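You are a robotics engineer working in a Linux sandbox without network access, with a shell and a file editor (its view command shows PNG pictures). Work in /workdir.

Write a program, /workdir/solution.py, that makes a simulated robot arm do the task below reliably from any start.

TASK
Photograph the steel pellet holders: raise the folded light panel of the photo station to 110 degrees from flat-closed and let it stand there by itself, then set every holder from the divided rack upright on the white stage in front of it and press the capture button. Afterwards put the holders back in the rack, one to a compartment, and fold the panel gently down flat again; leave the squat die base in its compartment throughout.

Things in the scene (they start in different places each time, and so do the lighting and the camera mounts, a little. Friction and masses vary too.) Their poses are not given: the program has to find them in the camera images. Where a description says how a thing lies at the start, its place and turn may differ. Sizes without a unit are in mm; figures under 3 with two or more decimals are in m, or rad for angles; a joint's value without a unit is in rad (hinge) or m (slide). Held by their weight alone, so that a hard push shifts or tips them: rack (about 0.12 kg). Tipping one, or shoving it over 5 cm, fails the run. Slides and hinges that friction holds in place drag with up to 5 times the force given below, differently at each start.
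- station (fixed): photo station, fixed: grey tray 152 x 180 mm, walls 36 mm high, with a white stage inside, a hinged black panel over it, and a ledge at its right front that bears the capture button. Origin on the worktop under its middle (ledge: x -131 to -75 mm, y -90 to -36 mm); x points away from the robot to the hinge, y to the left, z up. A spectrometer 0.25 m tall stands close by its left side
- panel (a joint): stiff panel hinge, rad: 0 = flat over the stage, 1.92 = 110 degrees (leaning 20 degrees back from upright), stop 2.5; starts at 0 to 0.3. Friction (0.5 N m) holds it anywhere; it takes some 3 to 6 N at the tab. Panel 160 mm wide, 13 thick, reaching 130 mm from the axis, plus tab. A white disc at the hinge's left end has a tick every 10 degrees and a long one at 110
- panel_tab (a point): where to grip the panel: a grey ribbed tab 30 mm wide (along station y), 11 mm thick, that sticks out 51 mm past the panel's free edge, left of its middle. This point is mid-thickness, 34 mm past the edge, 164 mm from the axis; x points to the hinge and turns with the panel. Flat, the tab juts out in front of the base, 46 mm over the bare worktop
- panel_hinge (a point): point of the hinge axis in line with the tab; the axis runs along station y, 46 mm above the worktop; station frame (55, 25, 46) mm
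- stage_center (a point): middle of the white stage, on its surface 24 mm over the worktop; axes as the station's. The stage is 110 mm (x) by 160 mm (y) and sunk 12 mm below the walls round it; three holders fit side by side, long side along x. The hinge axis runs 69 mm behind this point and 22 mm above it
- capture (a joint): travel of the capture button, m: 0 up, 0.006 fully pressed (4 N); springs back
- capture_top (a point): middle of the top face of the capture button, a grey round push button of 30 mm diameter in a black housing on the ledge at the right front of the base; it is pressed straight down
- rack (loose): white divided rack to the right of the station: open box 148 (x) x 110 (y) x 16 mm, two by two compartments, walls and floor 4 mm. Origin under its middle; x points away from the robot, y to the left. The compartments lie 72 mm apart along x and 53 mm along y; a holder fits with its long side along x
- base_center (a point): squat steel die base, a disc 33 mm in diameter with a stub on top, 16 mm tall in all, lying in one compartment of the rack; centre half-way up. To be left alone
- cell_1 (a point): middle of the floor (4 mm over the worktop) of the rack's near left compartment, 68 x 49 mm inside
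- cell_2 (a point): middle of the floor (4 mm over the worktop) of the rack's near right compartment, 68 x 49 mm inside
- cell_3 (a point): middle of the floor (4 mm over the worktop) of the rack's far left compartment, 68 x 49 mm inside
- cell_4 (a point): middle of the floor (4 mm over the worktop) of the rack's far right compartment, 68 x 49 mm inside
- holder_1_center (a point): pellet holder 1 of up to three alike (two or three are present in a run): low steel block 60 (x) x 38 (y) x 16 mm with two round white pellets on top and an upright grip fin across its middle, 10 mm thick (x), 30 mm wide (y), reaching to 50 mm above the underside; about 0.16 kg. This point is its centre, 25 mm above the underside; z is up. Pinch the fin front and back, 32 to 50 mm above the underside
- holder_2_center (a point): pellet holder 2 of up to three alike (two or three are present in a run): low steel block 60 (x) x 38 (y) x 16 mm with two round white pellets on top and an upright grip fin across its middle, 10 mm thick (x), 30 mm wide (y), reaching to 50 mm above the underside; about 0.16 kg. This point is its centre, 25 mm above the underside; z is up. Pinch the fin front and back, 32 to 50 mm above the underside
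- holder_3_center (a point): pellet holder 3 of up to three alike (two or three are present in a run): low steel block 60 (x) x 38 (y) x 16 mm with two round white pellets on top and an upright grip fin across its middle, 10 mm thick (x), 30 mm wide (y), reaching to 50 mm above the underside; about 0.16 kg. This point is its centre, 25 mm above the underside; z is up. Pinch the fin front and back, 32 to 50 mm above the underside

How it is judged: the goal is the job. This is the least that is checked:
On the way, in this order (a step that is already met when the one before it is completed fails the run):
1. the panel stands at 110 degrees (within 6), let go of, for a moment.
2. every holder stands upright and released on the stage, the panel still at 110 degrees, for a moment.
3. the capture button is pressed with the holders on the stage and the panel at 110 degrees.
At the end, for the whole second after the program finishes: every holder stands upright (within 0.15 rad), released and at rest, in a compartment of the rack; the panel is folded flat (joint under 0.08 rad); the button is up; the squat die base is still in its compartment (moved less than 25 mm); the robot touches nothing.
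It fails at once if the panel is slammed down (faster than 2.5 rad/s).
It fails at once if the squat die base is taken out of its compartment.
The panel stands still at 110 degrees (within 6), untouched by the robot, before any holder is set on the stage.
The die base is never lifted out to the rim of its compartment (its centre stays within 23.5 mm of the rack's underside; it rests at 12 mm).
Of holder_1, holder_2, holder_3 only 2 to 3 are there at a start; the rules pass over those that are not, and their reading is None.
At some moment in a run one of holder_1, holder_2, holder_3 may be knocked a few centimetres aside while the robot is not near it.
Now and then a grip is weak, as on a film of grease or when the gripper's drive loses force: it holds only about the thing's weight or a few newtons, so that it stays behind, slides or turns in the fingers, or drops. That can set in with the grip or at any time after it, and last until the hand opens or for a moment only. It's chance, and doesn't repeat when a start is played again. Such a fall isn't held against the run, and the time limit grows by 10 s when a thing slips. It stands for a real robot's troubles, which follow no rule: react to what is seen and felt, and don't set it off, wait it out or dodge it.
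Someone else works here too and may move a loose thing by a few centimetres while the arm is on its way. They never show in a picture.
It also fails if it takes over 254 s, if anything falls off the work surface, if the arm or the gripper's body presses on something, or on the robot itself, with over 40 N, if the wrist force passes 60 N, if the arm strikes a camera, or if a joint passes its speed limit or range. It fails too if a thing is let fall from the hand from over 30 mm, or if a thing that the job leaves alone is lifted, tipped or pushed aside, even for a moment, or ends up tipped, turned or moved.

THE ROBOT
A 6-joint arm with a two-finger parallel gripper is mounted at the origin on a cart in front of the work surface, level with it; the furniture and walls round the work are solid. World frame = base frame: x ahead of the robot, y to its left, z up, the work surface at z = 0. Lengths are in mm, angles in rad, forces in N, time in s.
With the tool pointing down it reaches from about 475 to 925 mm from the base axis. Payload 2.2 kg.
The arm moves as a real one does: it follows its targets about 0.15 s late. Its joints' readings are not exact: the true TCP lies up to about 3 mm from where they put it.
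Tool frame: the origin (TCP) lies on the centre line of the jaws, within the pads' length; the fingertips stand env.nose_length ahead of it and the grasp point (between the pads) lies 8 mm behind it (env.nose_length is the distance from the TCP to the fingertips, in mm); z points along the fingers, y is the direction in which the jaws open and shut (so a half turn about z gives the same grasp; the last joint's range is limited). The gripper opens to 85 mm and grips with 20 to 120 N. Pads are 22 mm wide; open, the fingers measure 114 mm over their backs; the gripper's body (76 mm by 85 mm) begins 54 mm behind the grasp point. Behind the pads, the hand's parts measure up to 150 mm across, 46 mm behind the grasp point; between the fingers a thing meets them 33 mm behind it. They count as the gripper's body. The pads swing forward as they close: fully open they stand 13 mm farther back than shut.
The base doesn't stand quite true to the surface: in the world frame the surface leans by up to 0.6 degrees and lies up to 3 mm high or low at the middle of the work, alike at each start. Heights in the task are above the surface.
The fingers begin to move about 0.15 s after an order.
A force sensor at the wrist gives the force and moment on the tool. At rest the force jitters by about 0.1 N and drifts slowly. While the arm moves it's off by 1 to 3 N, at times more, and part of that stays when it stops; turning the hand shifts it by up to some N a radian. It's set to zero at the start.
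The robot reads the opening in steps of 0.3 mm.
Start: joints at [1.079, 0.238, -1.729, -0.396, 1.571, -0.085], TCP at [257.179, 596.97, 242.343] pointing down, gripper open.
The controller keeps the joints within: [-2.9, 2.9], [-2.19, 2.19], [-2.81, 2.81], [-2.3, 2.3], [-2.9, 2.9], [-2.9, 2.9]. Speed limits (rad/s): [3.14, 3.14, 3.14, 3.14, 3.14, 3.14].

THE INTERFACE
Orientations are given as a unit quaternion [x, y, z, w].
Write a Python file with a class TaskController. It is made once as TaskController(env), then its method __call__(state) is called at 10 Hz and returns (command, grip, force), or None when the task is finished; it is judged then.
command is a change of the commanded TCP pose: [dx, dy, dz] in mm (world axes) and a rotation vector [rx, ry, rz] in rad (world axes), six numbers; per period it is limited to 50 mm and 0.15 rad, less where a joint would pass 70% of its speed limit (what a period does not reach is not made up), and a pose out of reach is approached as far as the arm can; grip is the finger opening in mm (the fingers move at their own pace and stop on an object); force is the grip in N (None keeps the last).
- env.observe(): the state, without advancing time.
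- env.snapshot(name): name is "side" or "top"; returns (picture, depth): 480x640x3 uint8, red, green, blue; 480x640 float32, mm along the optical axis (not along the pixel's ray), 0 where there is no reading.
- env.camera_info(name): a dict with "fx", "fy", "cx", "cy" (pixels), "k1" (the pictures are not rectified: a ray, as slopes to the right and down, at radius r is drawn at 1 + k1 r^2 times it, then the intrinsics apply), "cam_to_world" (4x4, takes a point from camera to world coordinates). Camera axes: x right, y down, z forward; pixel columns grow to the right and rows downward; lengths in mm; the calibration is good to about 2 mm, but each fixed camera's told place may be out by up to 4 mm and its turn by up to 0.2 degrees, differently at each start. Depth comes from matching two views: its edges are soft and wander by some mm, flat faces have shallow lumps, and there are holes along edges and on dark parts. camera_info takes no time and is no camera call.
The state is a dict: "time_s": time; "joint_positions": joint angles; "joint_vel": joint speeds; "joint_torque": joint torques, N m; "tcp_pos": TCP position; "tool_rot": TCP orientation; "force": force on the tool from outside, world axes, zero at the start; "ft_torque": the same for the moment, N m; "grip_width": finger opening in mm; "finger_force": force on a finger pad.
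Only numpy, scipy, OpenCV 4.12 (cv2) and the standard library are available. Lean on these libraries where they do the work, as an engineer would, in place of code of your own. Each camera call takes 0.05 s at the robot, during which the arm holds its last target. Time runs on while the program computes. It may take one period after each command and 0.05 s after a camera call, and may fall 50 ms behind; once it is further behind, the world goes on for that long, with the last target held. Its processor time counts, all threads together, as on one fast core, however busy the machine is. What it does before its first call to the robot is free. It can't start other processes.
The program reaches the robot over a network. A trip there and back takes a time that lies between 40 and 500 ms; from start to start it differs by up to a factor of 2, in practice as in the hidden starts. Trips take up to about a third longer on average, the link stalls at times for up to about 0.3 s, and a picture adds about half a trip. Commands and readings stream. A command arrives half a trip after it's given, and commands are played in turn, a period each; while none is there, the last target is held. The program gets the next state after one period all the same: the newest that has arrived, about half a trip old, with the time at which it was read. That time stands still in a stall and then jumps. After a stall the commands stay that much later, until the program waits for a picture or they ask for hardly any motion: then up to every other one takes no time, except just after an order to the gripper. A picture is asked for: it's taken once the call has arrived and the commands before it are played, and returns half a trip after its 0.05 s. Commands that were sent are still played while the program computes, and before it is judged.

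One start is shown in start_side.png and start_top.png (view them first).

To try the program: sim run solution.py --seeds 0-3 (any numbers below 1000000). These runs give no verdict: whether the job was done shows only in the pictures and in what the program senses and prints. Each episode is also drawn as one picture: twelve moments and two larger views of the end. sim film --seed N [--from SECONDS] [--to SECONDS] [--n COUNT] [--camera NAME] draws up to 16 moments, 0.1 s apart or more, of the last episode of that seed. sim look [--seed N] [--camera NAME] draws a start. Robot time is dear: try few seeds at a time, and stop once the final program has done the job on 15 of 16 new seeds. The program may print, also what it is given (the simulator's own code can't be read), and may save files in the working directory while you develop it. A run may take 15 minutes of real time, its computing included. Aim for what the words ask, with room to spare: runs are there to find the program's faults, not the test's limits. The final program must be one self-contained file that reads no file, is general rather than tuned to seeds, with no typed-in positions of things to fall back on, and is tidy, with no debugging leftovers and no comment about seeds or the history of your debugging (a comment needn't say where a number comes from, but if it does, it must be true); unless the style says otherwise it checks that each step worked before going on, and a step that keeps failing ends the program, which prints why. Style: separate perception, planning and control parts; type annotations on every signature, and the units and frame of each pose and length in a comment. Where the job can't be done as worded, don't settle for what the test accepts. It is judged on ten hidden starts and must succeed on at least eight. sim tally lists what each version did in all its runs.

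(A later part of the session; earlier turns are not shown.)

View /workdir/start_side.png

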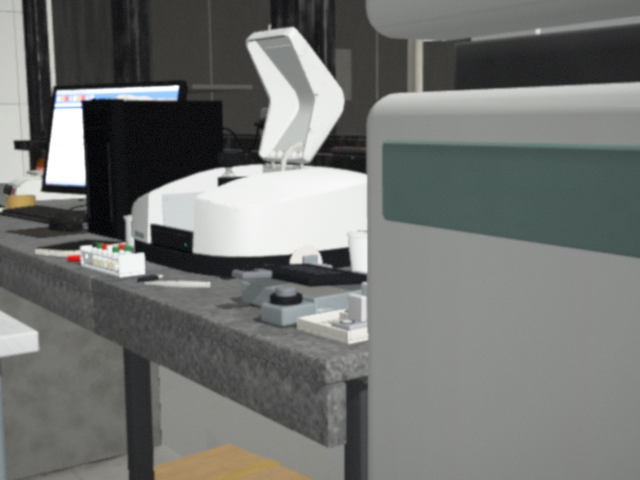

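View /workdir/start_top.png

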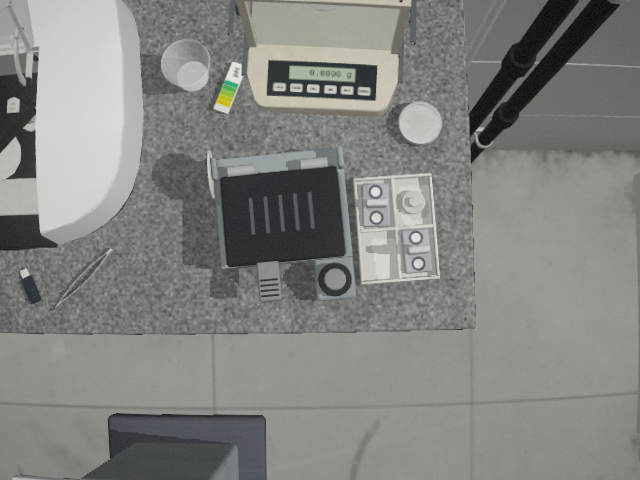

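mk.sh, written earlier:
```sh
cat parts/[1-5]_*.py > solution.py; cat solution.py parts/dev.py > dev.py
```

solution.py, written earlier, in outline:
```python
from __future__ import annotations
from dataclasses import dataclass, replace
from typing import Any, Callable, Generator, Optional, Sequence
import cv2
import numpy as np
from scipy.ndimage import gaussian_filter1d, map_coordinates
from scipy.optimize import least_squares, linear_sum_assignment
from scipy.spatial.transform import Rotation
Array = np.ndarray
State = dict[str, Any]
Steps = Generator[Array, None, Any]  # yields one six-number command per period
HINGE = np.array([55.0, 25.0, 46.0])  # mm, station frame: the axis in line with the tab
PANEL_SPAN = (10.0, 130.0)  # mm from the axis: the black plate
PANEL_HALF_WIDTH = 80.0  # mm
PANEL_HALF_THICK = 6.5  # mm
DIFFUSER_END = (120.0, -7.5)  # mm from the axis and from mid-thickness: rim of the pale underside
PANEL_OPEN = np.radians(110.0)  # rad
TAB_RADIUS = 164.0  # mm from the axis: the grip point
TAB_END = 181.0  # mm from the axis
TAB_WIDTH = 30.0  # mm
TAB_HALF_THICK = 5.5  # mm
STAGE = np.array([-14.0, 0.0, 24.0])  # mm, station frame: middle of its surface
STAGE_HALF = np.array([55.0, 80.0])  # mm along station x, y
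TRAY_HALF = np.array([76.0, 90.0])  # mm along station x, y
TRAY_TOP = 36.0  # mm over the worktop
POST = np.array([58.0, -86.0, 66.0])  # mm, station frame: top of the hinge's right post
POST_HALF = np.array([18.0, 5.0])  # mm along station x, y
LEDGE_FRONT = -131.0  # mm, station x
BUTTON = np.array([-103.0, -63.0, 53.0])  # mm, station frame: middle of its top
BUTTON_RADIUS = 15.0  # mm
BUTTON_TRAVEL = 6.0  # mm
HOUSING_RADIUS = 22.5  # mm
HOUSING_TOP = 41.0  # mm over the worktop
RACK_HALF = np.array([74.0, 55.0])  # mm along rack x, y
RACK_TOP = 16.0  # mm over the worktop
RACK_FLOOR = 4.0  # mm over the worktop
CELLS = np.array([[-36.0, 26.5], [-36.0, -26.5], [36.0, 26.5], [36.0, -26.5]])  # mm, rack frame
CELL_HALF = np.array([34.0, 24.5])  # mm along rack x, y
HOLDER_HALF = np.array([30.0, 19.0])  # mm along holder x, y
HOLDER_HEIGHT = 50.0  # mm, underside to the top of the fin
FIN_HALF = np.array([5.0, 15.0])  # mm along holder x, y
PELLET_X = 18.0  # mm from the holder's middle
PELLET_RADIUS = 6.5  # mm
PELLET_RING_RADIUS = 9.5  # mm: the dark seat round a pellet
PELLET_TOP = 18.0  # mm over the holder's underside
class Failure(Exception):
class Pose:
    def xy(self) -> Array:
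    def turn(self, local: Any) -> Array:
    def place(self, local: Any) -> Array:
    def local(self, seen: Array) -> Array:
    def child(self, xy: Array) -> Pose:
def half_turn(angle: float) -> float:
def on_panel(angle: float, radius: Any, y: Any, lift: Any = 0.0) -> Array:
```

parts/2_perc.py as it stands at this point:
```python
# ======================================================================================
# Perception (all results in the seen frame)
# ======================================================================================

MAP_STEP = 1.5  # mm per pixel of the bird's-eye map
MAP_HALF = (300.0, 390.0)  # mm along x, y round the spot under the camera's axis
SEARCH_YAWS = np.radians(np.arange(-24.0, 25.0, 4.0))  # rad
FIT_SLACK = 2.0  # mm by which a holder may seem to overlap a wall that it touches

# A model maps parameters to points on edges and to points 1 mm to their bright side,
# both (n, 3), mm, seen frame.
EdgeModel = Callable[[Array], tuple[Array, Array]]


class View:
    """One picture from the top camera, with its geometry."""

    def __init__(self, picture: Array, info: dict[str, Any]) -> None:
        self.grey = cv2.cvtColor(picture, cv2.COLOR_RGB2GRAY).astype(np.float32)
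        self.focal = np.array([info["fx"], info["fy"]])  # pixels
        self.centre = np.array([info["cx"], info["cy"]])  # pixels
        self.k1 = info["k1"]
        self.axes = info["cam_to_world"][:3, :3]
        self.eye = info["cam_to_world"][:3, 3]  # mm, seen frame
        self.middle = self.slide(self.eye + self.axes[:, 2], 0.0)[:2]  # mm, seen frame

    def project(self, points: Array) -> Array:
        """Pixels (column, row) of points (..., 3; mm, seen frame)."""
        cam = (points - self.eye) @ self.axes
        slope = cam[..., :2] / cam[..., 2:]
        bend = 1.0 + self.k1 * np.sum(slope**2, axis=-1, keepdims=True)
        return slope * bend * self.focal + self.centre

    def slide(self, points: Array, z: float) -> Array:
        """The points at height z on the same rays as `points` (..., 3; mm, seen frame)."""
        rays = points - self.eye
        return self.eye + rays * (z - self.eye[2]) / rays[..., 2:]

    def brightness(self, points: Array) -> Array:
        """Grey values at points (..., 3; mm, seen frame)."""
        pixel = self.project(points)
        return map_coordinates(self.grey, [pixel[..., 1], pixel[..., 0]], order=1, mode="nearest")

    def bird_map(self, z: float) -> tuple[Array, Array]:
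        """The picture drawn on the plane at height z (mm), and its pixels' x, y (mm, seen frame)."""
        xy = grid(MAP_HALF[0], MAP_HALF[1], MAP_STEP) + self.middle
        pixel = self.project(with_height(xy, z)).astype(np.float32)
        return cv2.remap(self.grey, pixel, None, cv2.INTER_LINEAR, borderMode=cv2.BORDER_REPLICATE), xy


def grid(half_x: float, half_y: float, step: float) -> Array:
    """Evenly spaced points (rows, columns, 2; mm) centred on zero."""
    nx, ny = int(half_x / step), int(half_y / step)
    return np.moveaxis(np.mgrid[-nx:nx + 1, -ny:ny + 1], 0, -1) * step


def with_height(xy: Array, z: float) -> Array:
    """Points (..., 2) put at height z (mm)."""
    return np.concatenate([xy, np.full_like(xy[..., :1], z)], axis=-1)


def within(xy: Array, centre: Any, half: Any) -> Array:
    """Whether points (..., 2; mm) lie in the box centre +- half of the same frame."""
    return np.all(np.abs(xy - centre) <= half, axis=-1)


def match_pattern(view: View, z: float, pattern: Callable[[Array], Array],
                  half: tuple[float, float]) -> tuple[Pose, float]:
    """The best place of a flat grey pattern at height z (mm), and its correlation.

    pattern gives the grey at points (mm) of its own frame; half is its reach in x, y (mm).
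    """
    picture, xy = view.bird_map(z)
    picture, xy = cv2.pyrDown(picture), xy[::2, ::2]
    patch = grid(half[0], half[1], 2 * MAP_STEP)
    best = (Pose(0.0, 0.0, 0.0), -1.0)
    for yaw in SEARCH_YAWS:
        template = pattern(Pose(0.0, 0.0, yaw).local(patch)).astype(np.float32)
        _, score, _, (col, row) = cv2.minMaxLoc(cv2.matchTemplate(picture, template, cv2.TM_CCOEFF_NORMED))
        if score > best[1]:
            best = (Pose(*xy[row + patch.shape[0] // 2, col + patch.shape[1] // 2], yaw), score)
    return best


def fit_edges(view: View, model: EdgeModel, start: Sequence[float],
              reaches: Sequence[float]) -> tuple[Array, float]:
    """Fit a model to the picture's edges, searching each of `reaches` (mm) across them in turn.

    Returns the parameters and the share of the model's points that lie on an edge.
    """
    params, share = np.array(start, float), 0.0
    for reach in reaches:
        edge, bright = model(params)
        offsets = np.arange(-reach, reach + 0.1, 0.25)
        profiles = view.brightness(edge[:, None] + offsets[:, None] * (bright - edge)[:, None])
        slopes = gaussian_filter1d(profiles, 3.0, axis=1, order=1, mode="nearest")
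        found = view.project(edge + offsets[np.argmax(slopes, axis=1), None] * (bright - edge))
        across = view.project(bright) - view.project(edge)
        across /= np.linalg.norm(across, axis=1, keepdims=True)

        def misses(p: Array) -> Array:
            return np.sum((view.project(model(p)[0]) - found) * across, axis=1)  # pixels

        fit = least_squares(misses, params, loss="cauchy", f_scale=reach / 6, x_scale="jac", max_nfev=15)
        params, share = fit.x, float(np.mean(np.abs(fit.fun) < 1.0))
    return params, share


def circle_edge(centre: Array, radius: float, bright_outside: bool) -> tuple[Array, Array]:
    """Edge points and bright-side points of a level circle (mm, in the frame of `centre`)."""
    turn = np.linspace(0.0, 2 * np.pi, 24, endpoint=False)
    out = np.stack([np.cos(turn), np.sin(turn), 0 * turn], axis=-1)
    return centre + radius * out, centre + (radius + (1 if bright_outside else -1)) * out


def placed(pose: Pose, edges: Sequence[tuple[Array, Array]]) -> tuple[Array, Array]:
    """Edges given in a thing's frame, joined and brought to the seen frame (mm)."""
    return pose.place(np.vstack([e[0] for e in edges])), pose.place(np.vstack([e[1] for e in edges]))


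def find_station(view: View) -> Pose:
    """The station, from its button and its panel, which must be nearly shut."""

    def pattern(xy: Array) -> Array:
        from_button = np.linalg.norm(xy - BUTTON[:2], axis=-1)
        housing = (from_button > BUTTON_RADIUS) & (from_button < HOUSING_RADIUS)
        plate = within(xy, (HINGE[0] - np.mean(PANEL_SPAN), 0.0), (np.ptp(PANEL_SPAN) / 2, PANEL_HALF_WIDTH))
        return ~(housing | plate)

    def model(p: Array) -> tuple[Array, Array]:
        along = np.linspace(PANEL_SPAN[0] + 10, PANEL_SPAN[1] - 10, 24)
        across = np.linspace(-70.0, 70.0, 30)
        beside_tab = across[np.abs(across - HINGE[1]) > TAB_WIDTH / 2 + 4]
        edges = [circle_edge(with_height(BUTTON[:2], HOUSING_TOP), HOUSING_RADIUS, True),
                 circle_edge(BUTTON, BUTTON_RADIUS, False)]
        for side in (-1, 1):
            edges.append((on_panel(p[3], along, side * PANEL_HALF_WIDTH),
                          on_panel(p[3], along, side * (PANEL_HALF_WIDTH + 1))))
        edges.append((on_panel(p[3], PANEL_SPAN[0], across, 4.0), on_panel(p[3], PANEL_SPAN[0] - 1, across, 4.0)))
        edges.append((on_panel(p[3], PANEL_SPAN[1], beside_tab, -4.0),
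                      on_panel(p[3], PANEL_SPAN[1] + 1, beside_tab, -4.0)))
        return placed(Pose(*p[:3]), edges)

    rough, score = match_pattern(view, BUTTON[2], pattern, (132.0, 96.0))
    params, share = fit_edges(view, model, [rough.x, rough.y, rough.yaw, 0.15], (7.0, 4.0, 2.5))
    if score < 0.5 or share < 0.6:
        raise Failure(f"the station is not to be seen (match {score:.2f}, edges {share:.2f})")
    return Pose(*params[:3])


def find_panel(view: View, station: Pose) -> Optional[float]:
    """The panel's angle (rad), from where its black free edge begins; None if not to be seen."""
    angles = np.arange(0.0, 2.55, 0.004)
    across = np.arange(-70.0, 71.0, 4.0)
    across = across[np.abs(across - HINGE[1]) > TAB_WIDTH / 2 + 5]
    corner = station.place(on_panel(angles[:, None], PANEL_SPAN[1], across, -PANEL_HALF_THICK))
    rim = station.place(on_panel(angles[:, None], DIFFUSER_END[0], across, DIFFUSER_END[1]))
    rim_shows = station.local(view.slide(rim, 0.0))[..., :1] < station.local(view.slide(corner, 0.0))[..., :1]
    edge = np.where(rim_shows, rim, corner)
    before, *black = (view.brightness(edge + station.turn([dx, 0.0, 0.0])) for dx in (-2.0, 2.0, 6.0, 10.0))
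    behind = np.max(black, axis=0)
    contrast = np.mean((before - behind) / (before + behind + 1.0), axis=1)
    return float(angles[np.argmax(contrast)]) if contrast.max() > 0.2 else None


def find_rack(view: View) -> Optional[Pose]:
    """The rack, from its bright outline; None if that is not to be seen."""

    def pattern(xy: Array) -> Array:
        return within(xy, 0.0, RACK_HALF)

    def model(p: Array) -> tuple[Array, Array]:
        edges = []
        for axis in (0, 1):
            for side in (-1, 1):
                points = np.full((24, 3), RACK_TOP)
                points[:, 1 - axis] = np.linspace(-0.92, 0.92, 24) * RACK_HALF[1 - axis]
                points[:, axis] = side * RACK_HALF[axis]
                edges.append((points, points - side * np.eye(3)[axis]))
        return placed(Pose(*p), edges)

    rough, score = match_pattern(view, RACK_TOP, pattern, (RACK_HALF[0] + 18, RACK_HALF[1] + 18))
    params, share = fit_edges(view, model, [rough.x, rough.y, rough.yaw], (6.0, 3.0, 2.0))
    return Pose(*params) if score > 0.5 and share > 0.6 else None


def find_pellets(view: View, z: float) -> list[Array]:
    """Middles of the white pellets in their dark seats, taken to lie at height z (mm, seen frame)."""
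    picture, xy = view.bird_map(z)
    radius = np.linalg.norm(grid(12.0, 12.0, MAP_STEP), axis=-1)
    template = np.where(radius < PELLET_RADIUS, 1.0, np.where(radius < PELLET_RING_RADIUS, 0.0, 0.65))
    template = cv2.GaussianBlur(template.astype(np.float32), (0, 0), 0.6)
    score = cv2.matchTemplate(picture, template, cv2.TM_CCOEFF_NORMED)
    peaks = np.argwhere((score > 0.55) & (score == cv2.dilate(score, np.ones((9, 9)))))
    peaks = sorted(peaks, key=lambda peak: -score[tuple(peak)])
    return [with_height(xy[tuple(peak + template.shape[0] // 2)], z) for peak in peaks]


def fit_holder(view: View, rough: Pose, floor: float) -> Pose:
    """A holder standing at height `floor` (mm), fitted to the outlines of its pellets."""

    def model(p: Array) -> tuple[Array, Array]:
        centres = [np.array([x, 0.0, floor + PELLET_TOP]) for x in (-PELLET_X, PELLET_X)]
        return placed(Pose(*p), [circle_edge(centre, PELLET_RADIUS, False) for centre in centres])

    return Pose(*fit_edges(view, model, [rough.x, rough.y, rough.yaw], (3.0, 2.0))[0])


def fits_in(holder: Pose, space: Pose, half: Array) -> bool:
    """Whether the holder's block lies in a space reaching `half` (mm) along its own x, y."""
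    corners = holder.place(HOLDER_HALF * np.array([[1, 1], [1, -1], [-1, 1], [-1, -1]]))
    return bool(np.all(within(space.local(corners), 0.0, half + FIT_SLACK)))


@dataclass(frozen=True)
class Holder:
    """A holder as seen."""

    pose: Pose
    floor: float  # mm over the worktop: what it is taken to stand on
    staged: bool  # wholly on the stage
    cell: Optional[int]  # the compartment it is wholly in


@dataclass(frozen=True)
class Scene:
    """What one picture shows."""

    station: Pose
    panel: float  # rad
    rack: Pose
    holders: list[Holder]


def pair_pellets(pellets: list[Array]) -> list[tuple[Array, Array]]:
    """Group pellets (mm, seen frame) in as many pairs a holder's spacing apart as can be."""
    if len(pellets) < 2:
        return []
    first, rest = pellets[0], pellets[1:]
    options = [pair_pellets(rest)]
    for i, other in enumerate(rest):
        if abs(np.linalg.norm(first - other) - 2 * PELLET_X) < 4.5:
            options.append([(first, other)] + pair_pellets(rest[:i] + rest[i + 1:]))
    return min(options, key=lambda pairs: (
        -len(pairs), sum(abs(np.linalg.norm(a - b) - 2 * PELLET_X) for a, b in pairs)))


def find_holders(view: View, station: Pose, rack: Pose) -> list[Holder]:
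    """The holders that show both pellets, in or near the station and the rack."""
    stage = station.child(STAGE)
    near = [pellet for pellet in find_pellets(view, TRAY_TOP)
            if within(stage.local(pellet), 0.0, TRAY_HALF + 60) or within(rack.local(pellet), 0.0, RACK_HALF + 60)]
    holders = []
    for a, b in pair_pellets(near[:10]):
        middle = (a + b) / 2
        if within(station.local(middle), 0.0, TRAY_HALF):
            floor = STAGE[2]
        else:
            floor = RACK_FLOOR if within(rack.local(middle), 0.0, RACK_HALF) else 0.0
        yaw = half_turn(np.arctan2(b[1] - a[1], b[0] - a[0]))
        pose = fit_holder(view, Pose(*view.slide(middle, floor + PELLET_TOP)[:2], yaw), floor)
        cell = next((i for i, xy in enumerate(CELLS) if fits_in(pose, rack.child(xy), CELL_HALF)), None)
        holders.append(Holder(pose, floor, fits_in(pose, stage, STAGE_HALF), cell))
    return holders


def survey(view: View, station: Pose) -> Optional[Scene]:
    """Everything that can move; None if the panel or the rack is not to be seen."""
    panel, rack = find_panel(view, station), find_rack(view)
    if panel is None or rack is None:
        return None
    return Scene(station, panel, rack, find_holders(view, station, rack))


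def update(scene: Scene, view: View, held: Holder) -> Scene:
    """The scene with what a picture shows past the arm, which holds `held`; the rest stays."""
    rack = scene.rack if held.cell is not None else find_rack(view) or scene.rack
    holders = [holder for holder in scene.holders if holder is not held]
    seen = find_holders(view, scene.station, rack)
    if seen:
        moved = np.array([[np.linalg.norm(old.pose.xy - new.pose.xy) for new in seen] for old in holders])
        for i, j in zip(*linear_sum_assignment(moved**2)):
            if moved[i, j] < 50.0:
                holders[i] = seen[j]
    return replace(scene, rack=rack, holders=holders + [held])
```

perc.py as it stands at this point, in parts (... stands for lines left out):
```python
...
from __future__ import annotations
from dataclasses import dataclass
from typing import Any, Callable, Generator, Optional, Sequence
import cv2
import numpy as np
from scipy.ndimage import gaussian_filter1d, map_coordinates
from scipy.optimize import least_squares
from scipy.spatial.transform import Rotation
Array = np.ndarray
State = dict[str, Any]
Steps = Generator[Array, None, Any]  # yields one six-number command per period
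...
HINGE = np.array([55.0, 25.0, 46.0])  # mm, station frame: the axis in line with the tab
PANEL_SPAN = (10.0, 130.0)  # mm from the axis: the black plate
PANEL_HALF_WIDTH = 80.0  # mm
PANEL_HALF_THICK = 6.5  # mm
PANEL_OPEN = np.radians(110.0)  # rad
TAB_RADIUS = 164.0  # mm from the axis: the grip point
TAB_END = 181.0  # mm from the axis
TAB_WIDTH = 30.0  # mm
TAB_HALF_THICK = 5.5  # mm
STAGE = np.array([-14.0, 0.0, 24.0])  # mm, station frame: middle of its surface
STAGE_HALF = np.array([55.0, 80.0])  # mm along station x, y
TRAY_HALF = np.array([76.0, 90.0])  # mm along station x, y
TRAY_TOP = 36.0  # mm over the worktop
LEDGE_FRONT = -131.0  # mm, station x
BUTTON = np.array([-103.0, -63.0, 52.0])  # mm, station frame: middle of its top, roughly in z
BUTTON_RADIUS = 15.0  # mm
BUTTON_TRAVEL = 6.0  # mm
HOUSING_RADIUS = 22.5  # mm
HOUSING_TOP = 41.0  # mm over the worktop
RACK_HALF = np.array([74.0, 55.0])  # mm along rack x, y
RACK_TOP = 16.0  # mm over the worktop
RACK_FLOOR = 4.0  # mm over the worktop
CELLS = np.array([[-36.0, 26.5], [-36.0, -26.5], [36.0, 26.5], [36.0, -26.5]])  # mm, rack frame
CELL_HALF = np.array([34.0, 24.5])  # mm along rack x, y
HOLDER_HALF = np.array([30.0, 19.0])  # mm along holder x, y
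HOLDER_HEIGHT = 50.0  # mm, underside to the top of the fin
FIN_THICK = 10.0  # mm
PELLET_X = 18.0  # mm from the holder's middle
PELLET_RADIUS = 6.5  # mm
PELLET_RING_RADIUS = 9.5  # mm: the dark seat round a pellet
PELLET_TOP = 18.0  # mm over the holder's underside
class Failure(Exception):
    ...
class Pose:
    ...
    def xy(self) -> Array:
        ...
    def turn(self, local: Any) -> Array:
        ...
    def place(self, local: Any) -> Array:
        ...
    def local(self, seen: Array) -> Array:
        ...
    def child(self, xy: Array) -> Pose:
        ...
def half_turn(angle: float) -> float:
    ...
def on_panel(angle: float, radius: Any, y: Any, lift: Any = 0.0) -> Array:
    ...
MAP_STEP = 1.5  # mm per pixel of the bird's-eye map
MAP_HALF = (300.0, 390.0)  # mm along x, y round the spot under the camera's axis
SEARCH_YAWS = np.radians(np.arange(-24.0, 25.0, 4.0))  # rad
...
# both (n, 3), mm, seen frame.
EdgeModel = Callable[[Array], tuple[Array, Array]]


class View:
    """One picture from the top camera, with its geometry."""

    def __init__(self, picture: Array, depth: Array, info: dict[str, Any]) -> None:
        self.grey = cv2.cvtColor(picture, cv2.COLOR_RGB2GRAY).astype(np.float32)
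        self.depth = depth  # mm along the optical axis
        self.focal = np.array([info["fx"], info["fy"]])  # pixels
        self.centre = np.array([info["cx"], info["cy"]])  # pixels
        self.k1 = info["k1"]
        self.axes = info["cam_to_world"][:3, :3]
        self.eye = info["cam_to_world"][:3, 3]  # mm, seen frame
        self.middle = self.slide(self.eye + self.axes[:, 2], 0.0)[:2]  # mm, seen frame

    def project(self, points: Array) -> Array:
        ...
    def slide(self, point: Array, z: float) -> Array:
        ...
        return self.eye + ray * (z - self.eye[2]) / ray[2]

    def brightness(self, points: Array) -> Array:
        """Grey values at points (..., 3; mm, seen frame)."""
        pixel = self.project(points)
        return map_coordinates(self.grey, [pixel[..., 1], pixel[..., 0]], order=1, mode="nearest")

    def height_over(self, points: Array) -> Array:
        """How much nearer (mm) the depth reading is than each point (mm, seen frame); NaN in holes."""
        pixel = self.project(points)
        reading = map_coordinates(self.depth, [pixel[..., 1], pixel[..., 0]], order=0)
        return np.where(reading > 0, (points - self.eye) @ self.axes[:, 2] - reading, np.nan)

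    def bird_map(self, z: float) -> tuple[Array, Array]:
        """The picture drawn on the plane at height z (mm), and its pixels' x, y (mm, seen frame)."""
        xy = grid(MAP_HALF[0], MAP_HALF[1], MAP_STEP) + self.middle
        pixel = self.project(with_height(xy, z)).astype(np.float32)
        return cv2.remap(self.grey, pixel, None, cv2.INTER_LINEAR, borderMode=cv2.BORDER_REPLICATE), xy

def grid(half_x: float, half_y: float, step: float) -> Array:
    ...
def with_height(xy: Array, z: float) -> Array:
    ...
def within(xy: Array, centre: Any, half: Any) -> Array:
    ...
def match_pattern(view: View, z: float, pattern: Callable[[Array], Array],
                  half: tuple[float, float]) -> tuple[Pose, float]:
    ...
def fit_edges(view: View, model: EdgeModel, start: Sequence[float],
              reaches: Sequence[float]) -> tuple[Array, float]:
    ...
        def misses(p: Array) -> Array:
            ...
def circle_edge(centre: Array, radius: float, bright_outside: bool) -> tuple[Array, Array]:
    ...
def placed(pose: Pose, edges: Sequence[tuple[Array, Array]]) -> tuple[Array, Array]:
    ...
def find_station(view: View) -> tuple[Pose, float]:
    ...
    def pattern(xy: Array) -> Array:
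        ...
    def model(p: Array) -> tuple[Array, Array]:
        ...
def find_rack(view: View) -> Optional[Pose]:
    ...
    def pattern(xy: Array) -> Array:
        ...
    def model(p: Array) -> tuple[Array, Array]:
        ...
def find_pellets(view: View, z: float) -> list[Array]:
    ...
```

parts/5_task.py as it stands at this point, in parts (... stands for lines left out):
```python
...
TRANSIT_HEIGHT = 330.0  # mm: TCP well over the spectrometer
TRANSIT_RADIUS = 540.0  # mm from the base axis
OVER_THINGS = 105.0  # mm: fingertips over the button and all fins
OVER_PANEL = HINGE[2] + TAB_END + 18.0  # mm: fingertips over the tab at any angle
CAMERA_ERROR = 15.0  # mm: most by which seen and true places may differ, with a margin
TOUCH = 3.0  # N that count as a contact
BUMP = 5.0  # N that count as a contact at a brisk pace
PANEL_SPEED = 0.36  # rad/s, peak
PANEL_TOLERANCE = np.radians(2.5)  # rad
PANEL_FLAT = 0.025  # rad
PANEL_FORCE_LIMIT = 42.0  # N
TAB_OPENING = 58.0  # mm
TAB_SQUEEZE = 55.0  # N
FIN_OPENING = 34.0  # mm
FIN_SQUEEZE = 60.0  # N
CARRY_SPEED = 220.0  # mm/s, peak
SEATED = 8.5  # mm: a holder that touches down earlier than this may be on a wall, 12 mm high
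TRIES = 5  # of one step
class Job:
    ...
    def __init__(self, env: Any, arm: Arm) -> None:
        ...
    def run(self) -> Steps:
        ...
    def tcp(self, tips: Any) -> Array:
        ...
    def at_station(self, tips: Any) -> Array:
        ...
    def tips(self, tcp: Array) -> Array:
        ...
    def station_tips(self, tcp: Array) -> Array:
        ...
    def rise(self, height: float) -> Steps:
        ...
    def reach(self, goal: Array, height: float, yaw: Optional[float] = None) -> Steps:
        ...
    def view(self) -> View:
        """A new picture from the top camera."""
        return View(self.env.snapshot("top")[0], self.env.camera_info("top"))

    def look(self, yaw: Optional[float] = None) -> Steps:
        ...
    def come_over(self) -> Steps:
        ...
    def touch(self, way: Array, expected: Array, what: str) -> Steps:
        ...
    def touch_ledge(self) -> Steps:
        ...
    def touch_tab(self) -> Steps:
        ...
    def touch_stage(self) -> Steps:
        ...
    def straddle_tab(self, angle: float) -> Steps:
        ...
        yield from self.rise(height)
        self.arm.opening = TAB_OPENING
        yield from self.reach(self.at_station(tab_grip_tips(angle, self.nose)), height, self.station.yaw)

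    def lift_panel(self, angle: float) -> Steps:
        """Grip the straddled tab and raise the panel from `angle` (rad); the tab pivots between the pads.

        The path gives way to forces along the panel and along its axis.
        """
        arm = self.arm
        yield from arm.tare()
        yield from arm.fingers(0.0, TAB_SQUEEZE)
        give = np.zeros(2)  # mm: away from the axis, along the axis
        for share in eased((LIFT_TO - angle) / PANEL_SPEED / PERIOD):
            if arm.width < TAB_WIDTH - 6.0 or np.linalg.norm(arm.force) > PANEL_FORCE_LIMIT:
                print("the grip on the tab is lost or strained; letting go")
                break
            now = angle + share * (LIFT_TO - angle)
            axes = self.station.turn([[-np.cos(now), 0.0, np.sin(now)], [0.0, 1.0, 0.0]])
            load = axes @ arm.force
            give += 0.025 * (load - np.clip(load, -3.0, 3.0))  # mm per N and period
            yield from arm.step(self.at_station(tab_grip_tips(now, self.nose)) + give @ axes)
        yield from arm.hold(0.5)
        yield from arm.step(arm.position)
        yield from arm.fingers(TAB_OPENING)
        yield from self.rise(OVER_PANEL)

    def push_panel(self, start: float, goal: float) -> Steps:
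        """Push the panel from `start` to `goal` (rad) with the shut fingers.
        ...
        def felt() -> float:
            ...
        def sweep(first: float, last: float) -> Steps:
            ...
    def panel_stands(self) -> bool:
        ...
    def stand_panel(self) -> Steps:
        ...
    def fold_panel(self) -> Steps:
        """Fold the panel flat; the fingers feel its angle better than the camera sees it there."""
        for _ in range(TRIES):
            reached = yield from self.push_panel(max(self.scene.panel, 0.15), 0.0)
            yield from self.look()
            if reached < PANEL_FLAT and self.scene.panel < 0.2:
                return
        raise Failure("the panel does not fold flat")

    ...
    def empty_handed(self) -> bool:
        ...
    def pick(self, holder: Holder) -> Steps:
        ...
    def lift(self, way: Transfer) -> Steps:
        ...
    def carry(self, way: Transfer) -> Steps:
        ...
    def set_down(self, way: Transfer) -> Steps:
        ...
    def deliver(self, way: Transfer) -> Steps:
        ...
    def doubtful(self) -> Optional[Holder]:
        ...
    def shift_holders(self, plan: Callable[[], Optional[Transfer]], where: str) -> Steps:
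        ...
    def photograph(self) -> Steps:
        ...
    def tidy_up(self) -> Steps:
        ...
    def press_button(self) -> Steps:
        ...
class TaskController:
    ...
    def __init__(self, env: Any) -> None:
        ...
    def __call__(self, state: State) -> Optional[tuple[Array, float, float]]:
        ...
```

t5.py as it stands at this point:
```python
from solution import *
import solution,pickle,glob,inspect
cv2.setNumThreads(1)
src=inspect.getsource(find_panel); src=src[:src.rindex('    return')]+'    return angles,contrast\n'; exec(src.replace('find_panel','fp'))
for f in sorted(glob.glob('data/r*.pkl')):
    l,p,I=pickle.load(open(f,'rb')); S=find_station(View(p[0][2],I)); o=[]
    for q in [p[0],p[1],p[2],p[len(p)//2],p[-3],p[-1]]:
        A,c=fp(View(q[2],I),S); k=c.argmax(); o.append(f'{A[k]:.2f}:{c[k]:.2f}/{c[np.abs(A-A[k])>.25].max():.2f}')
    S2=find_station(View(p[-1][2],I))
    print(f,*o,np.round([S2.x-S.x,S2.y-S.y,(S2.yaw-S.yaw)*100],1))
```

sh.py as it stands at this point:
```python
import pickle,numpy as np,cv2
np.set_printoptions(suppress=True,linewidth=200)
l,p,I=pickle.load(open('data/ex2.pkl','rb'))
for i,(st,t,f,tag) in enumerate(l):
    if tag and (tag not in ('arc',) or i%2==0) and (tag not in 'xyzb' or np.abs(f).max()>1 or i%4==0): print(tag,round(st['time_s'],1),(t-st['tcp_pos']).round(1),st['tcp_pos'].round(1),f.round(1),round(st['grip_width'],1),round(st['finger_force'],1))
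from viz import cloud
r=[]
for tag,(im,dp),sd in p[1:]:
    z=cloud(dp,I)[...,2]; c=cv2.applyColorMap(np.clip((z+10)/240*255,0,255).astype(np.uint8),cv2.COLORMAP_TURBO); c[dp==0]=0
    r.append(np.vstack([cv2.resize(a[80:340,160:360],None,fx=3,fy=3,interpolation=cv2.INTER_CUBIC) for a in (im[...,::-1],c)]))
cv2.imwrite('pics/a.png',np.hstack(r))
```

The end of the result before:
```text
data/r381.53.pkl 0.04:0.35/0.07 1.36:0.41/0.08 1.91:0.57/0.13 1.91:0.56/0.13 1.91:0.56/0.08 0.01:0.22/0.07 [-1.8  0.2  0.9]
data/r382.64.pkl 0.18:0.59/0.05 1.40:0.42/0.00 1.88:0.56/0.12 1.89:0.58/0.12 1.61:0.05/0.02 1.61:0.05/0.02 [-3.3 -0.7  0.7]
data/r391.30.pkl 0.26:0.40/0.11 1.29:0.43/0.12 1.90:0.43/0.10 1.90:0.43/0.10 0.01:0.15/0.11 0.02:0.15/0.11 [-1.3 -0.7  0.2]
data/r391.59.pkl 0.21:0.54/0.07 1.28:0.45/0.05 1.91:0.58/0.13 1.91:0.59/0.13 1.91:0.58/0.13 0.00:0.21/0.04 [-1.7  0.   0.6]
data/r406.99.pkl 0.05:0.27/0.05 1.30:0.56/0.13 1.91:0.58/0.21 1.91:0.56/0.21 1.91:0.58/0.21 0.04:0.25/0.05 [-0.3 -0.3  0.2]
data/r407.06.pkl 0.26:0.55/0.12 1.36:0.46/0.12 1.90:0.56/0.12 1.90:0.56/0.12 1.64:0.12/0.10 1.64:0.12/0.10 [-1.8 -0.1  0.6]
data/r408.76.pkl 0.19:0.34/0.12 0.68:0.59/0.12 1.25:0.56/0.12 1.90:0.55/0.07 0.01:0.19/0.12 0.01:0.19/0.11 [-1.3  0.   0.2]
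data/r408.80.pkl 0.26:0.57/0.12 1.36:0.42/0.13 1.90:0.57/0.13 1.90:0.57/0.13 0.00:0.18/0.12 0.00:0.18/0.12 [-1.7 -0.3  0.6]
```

```bash
cd /workdir; cat > t6.py <<'E'
from solution import *
import pickle
rows=[]
for n in ('r382.64','r407.06'):
    l,p,I=pickle.load(open(f'data/{n}.pkl','rb')); S=find_station(View(p[0][2],I)); o=[]
    for q,a in ((p[0],find_panel(View(p[0][2],I),S)),(p[-1],0.)):
        v=View(q[2],I); g=grid(115,105,.25)[::-1,::-1]+[-25,0]
        im=cv2.cvtColor(np.clip(v.brightness(S.place(with_height(g,46.)))*1.5,0,255).astype(np.uint8),cv2.COLOR_GRAY2BGR)
        def dr(P,c):
            L=S.local(v.slide(S.place(P),46.))
            for x,y in L: cv2.circle(im,(int((105-y)*4),int((90-x)*4)),1,c,-1)
        y=np.arange(-70,70,8.)
        dr(on_panel(a,130,y,-6.5),(0,0,255)); dr(on_panel(a,10,y,4),(0,0,255)); dr(on_panel(a,y+75,80),(0,0,255)); dr(on_panel(a,y+75,-80),(0,0,255))
        dr(circle_edge(with_height(BUTTON[:2],41),22.5,1)[0],(0,255,0)); dr(circle_edge(BUTTON,15,1)[0],(0,255,0))
        o.append(im)
    rows.append(np.hstack(o))
cv2.imwrite('pics/a.png',np.vstack(rows))
E
python3 t6.py
```

View /workdir/pics/a.png

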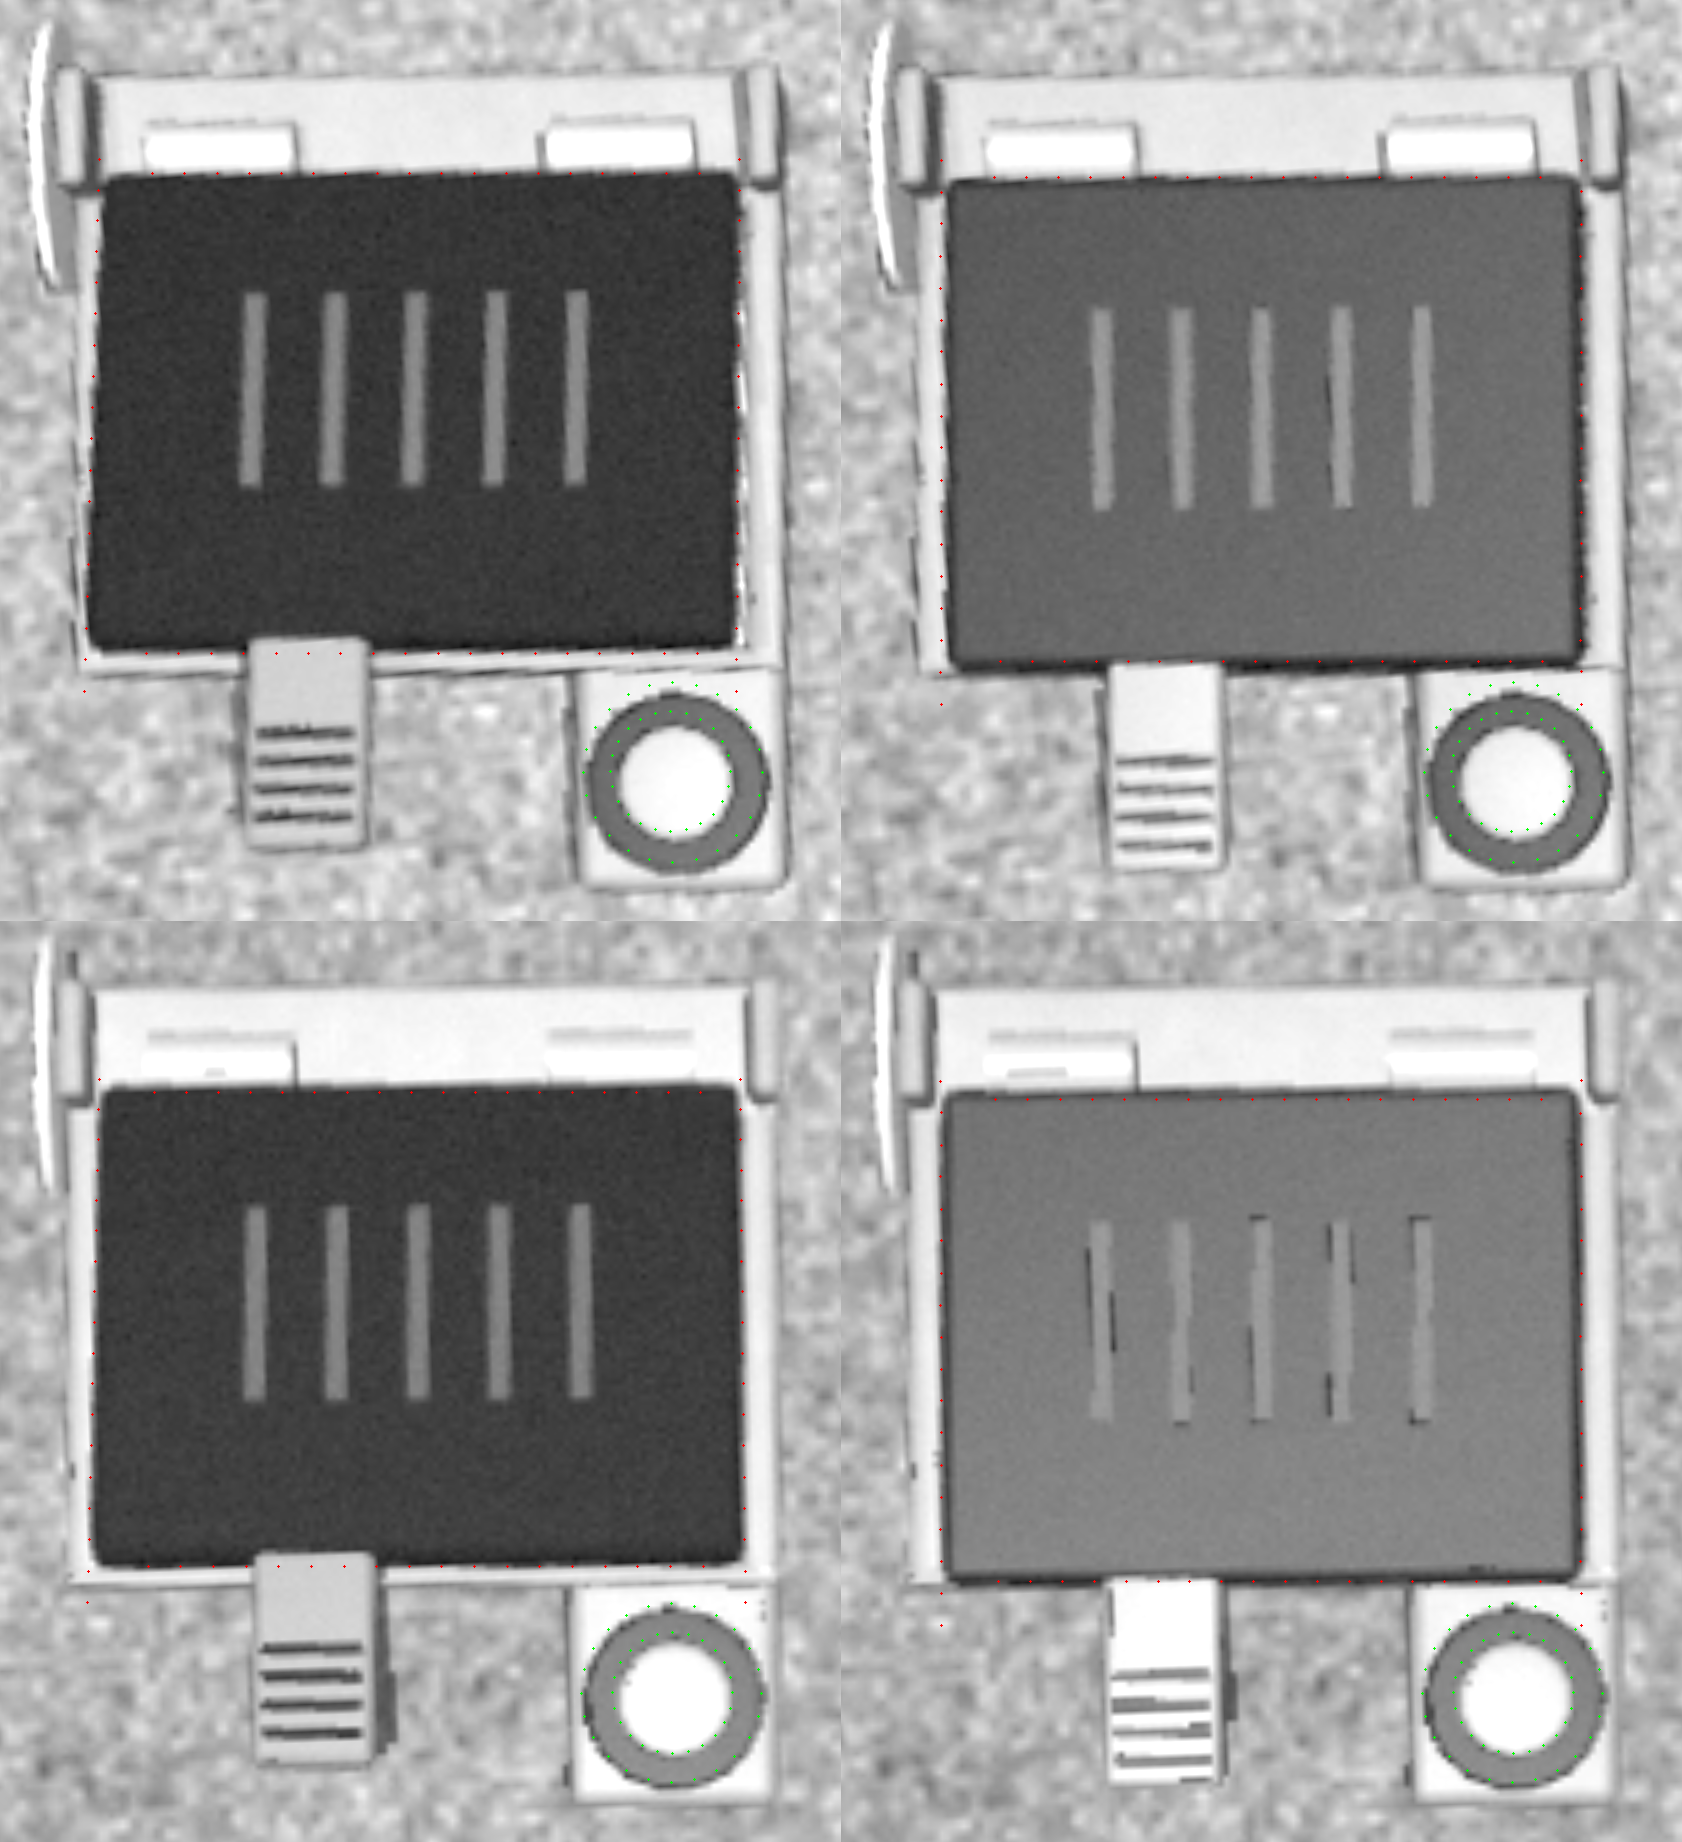

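```bash
cd /workdir; python3 - <<'E'
import re
def sub(f,a,b):
    s=open(f).read(); assert a in s,a; open(f,'w').write(s.replace(a,b))
f='parts/2_perc.py'
sub(f,"picture: Array, info","picture: Array, depth: Array, info")
sub(f,"        self.focal =","        self.depth = depth  # mm along the optical axis\n        self.focal =")
sub(f,"    def bird_map",'''    def height_over(self, points: Array) -> Array:
        """How much nearer (mm) the depth reading is than each point (mm, seen frame); NaN in holes."""
        pixel = self.project(points)
        reading = map_coordinates(self.depth, [pixel[..., 1], pixel[..., 0]], order=0)
        return np.where(reading > 0, (points - self.eye) @ self.axes[:, 2] - reading, np.nan)

    def bird_map''')
sub(f,'loss="cauchy", f_scale=reach / 6, x_scale="jac", max_nfev=15)','loss="soft_l1", f_scale=reach / 8, x_scale="jac", ftol=1e-4)')
s=open(f).read()
a=s.index("    def model(p: Array) -> tuple[Array, Array]:\n        along"); b=s.index("    if score < 0.5 or share < 0.6:")
s=s[:a]+'''    def model(p: Array) -> tuple[Array, Array]:
        """p: pose, panel angle, and mm by which the plate's rounded sides, back and front seem to stand out."""
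        angle, (sides, back, front) = p[3], p[4:]
        along = np.linspace(PANEL_SPAN[0] + 10, PANEL_SPAN[1] - 10, 24)
        across = np.linspace(-70.0, 70.0, 30)
        beside_tab = across[np.abs(across - HINGE[1]) > TAB_WIDTH / 2 + 4]
        edges = [circle_edge(with_height(BUTTON[:2], HOUSING_TOP), HOUSING_RADIUS, True),
                 circle_edge(BUTTON, BUTTON_RADIUS, False)]
        for side in (-1, 1):
            edges.append(tuple(on_panel(angle, along, side * (PANEL_HALF_WIDTH + sides + out)) for out in (0, 1)))
        edges.append(tuple(on_panel(angle, PANEL_SPAN[0] - back - out, across) for out in (0, 1)))
        edges.append(tuple(on_panel(angle, PANEL_SPAN[1] + front + out, beside_tab) for out in (0, 1)))
        return placed(Pose(*p[:3]), edges)

    rough, score = match_pattern(view, BUTTON[2], pattern, (132.0, 96.0))
    start = [rough.x, rough.y, rough.yaw, 0.15, 0.0, 0.0, 0.0]
    params, share = fit_edges(view, model, start, (7.0, 5.0, 3.0, 2.5))
    print(round(score,2),round(share,2),params[3:].round(2),end=' ')
'''+s[b:]
s=s.replace('''def find_panel(view: View, station: Pose) -> Optional[float]:
    """The panel's angle (rad), from where its black free edge begins; None if not to be seen."""
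    angles = np.arange(0.0, 2.55, 0.004)
''','''def find_low_panel(view: View, station: Pose) -> Optional[float]:
    """The angle (rad) of a nearly shut panel, from its height in depth; None if it is higher."""
    around = grid(140.0, 140.0, 5.0)
    around = around[~within(around, (-25.0, 0.0), (120.0, 110.0))]
    worktop = np.nanmedian(view.height_over(station.place(with_height(around, 0.0))))
    radius, y = np.moveaxis(grid(42.0, 63.0, 3.0) + [75.0, 0.0], -1, 0)
    plate = station.place(on_panel(0.0, radius, y, PANEL_HALF_THICK))
    rise = view.height_over(plate) - worktop  # mm
    if np.isfinite(rise).mean() < 0.3:
        return None
    slope = np.nansum(rise * radius) / np.sum(np.isfinite(rise) * radius**2)
    if not -0.12 < slope < 0.4 or np.nanmean(np.abs(rise - slope * radius)) > 7.0:
        return None
    return float(np.arctan(max(slope, 0.0)))


def find_raised_panel(view: View, station: Pose) -> Optional[float]:
    """The angle (rad) of a raised panel, from where its black free edge begins; None if not to be seen."""
    angles = np.arange(0.25, 2.55, 0.004)
''')
s=s.replace("    panel, rack = find_panel(view, station), find_rack(view)\n","    panel, rack = find_low_panel(view, station), find_rack(view)\n    if panel is None:\n        panel = find_raised_panel(view, station)\n")
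open(f,'w').write(s)
f='parts/5_task.py'
sub(f,'View(self.env.snapshot("top")[0], ','View(*self.env.snapshot("top"), ')
sub(f,"self.scene.panel < 0.2:","self.scene.panel < 0.12:")
s=open(f).read()
a=s.index("        give = np.zeros(2)"); b=s.index("        yield from arm.hold(0.5)")
s=s[:a]+'''        give = np.zeros(2)  # mm: away from the axis, along the axis
        speed = 0.0  # rad/s
        deadline = arm.state["time_s"] + 20.0
        while angle < LIFT_TO and arm.state["time_s"] < deadline:
            if arm.width < TAB_WIDTH - 6.0 or np.linalg.norm(arm.force) > PANEL_FORCE_LIMIT:
                print("the grip on the tab is lost or strained; letting go")
                break
            spoke = self.station_tips(arm.position) - tab_grip_tips(0.0, self.nose) - [TAB_RADIUS, 0.0, 0.0]
            spoke[1] = 0.0
            axes = self.station.turn([spoke / np.linalg.norm(spoke), [0.0, 1.0, 0.0]])
            load = axes @ arm.force
            give += LIFT_GIVE * (load - np.clip(load, -3.0, 3.0))
            ease = np.interp(np.linalg.norm(load), (8.0, 22.0), (1.0, 0.2))
            speed = min(speed + 0.04, ease * LIFT_SPEED, 0.05 + 2.0 * (LIFT_TO - angle))
            angle += speed * PERIOD
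            yield from arm.step(self.at_station(tab_grip_tips(angle, self.nose)) + give @ axes)
'''+s[b:]
s=s.replace("PANEL_TOLERANCE =","LIFT_SPEED = 0.22  # rad/s with the tab gripped\nLIFT_GIVE = 0.03  # mm per N and period by which the path gives way\nPANEL_TOLERANCE =")
s=s.replace("The path gives way to forces along the panel and along its axis.","The path gives way to forces along the panel and along its axis, and slows while they are high.")
open(f,'w').write(s)
E
sh mk.sh; cat > t5.py <<'E'
from solution import *
import solution,pickle,glob,inspect
cv2.setNumThreads(1)
F=lambda x:'None' if x is None else f'{x:.2f}'
for f in sorted(glob.glob('data/r*.pkl')):
    l,p,I=pickle.load(open(f,'rb')); V=lambda q:View(q[2],q[3].astype(np.float32),I); S=find_station(V(p[0])); S2=find_station(V(p[-1]))
    print(f[5:-4],np.round([S2.x-S.x,S2.y-S.y,(S2.yaw-S.yaw)*100],1),*[F(find_low_panel(V(q),S))+'/'+F(find_raised_panel(V(q),S)) for q in [p[0],p[1],p[2],p[len(p)//2],p[-1]]])
l,p,I=pickle.load(open('data/ex2.pkl','rb')); S=find_station(View(*p[0][1],I)); print([find_low_panel(View(*q[1],I),S) for q in p])
E
python3 t5.py
```

```text
0.9 0.97 [ 0.08  0.73  5.12 -1.31] 0.87 0.99 [-0.01  0.65  4.95  0.2 ] r381.53 [-0.1  0.1  0.2] 0.11/0.25 None/1.36 None/1.92 None/1.92 0.00/None
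0.91 0.98 [ 0.29 -0.54  4.85  1.87] 0.88 0.97 [0.01 0.06 4.39 0.39] r382.64 [-0.1 -0.3  0.1] 0.22/0.29 None/1.43 None/1.91 None/1.91 0.00/None
0.88 0.99 [ 0.29 -0.17  6.2   0.63] 0.86 0.99 [ 0.    0.44  5.38 -0.65] r391.30 [ 0.  -0.3 -0.1] 0.27/0.31 None/1.30 None/1.92 None/1.92 0.00/None
0.83 0.97 [ 0.24 -0.22  5.64  0.84] 0.77 0.97 [0.02 0.02 5.08 0.24] r391.59 [-0.  -0.   0.1] 0.20/0.25 None/1.29 None/1.92 None/1.92 0.00/None
0.89 0.99 [ 0.08  0.04  5.06 -0.8 ] 0.9 0.99 [ 0.    0.27  4.87 -0.87] r406.99 [-0.  -0.1  0.1] 0.07/None None/1.31 None/1.92 None/1.92 0.00/None
0.89 0.95 [ 0.25  0.18  5.65 -0.25] 0.78 0.96 [ 0.01  0.45  5.01 -0.3 ] r407.06 [ 0.  -0.2  0. ] 0.27/0.31 None/1.37 None/1.92 None/1.92 0.00/None
0.9 0.99 [ 0.1   0.04  4.86 -1.71] 0.9 0.99 [-0.02  0.04  4.37  0.01] r408.76 [ 0.  -0.1 -0.1] 0.14/0.25 None/0.70 None/1.26 None/1.92 0.00/None
0.9 0.99 [0.26 0.29 5.69 0.35] 0.86 0.99 [-0.02  0.53  4.98 -0.15] r408.80 [-0.   0.1  0.1] 0.27/0.29 None/1.37 None/1.91 None/1.91 0.01/None
0.86 0.99 [ 0.03  2.11  5.02 -1.63] [0.10898079164827962, None, None, None]
```

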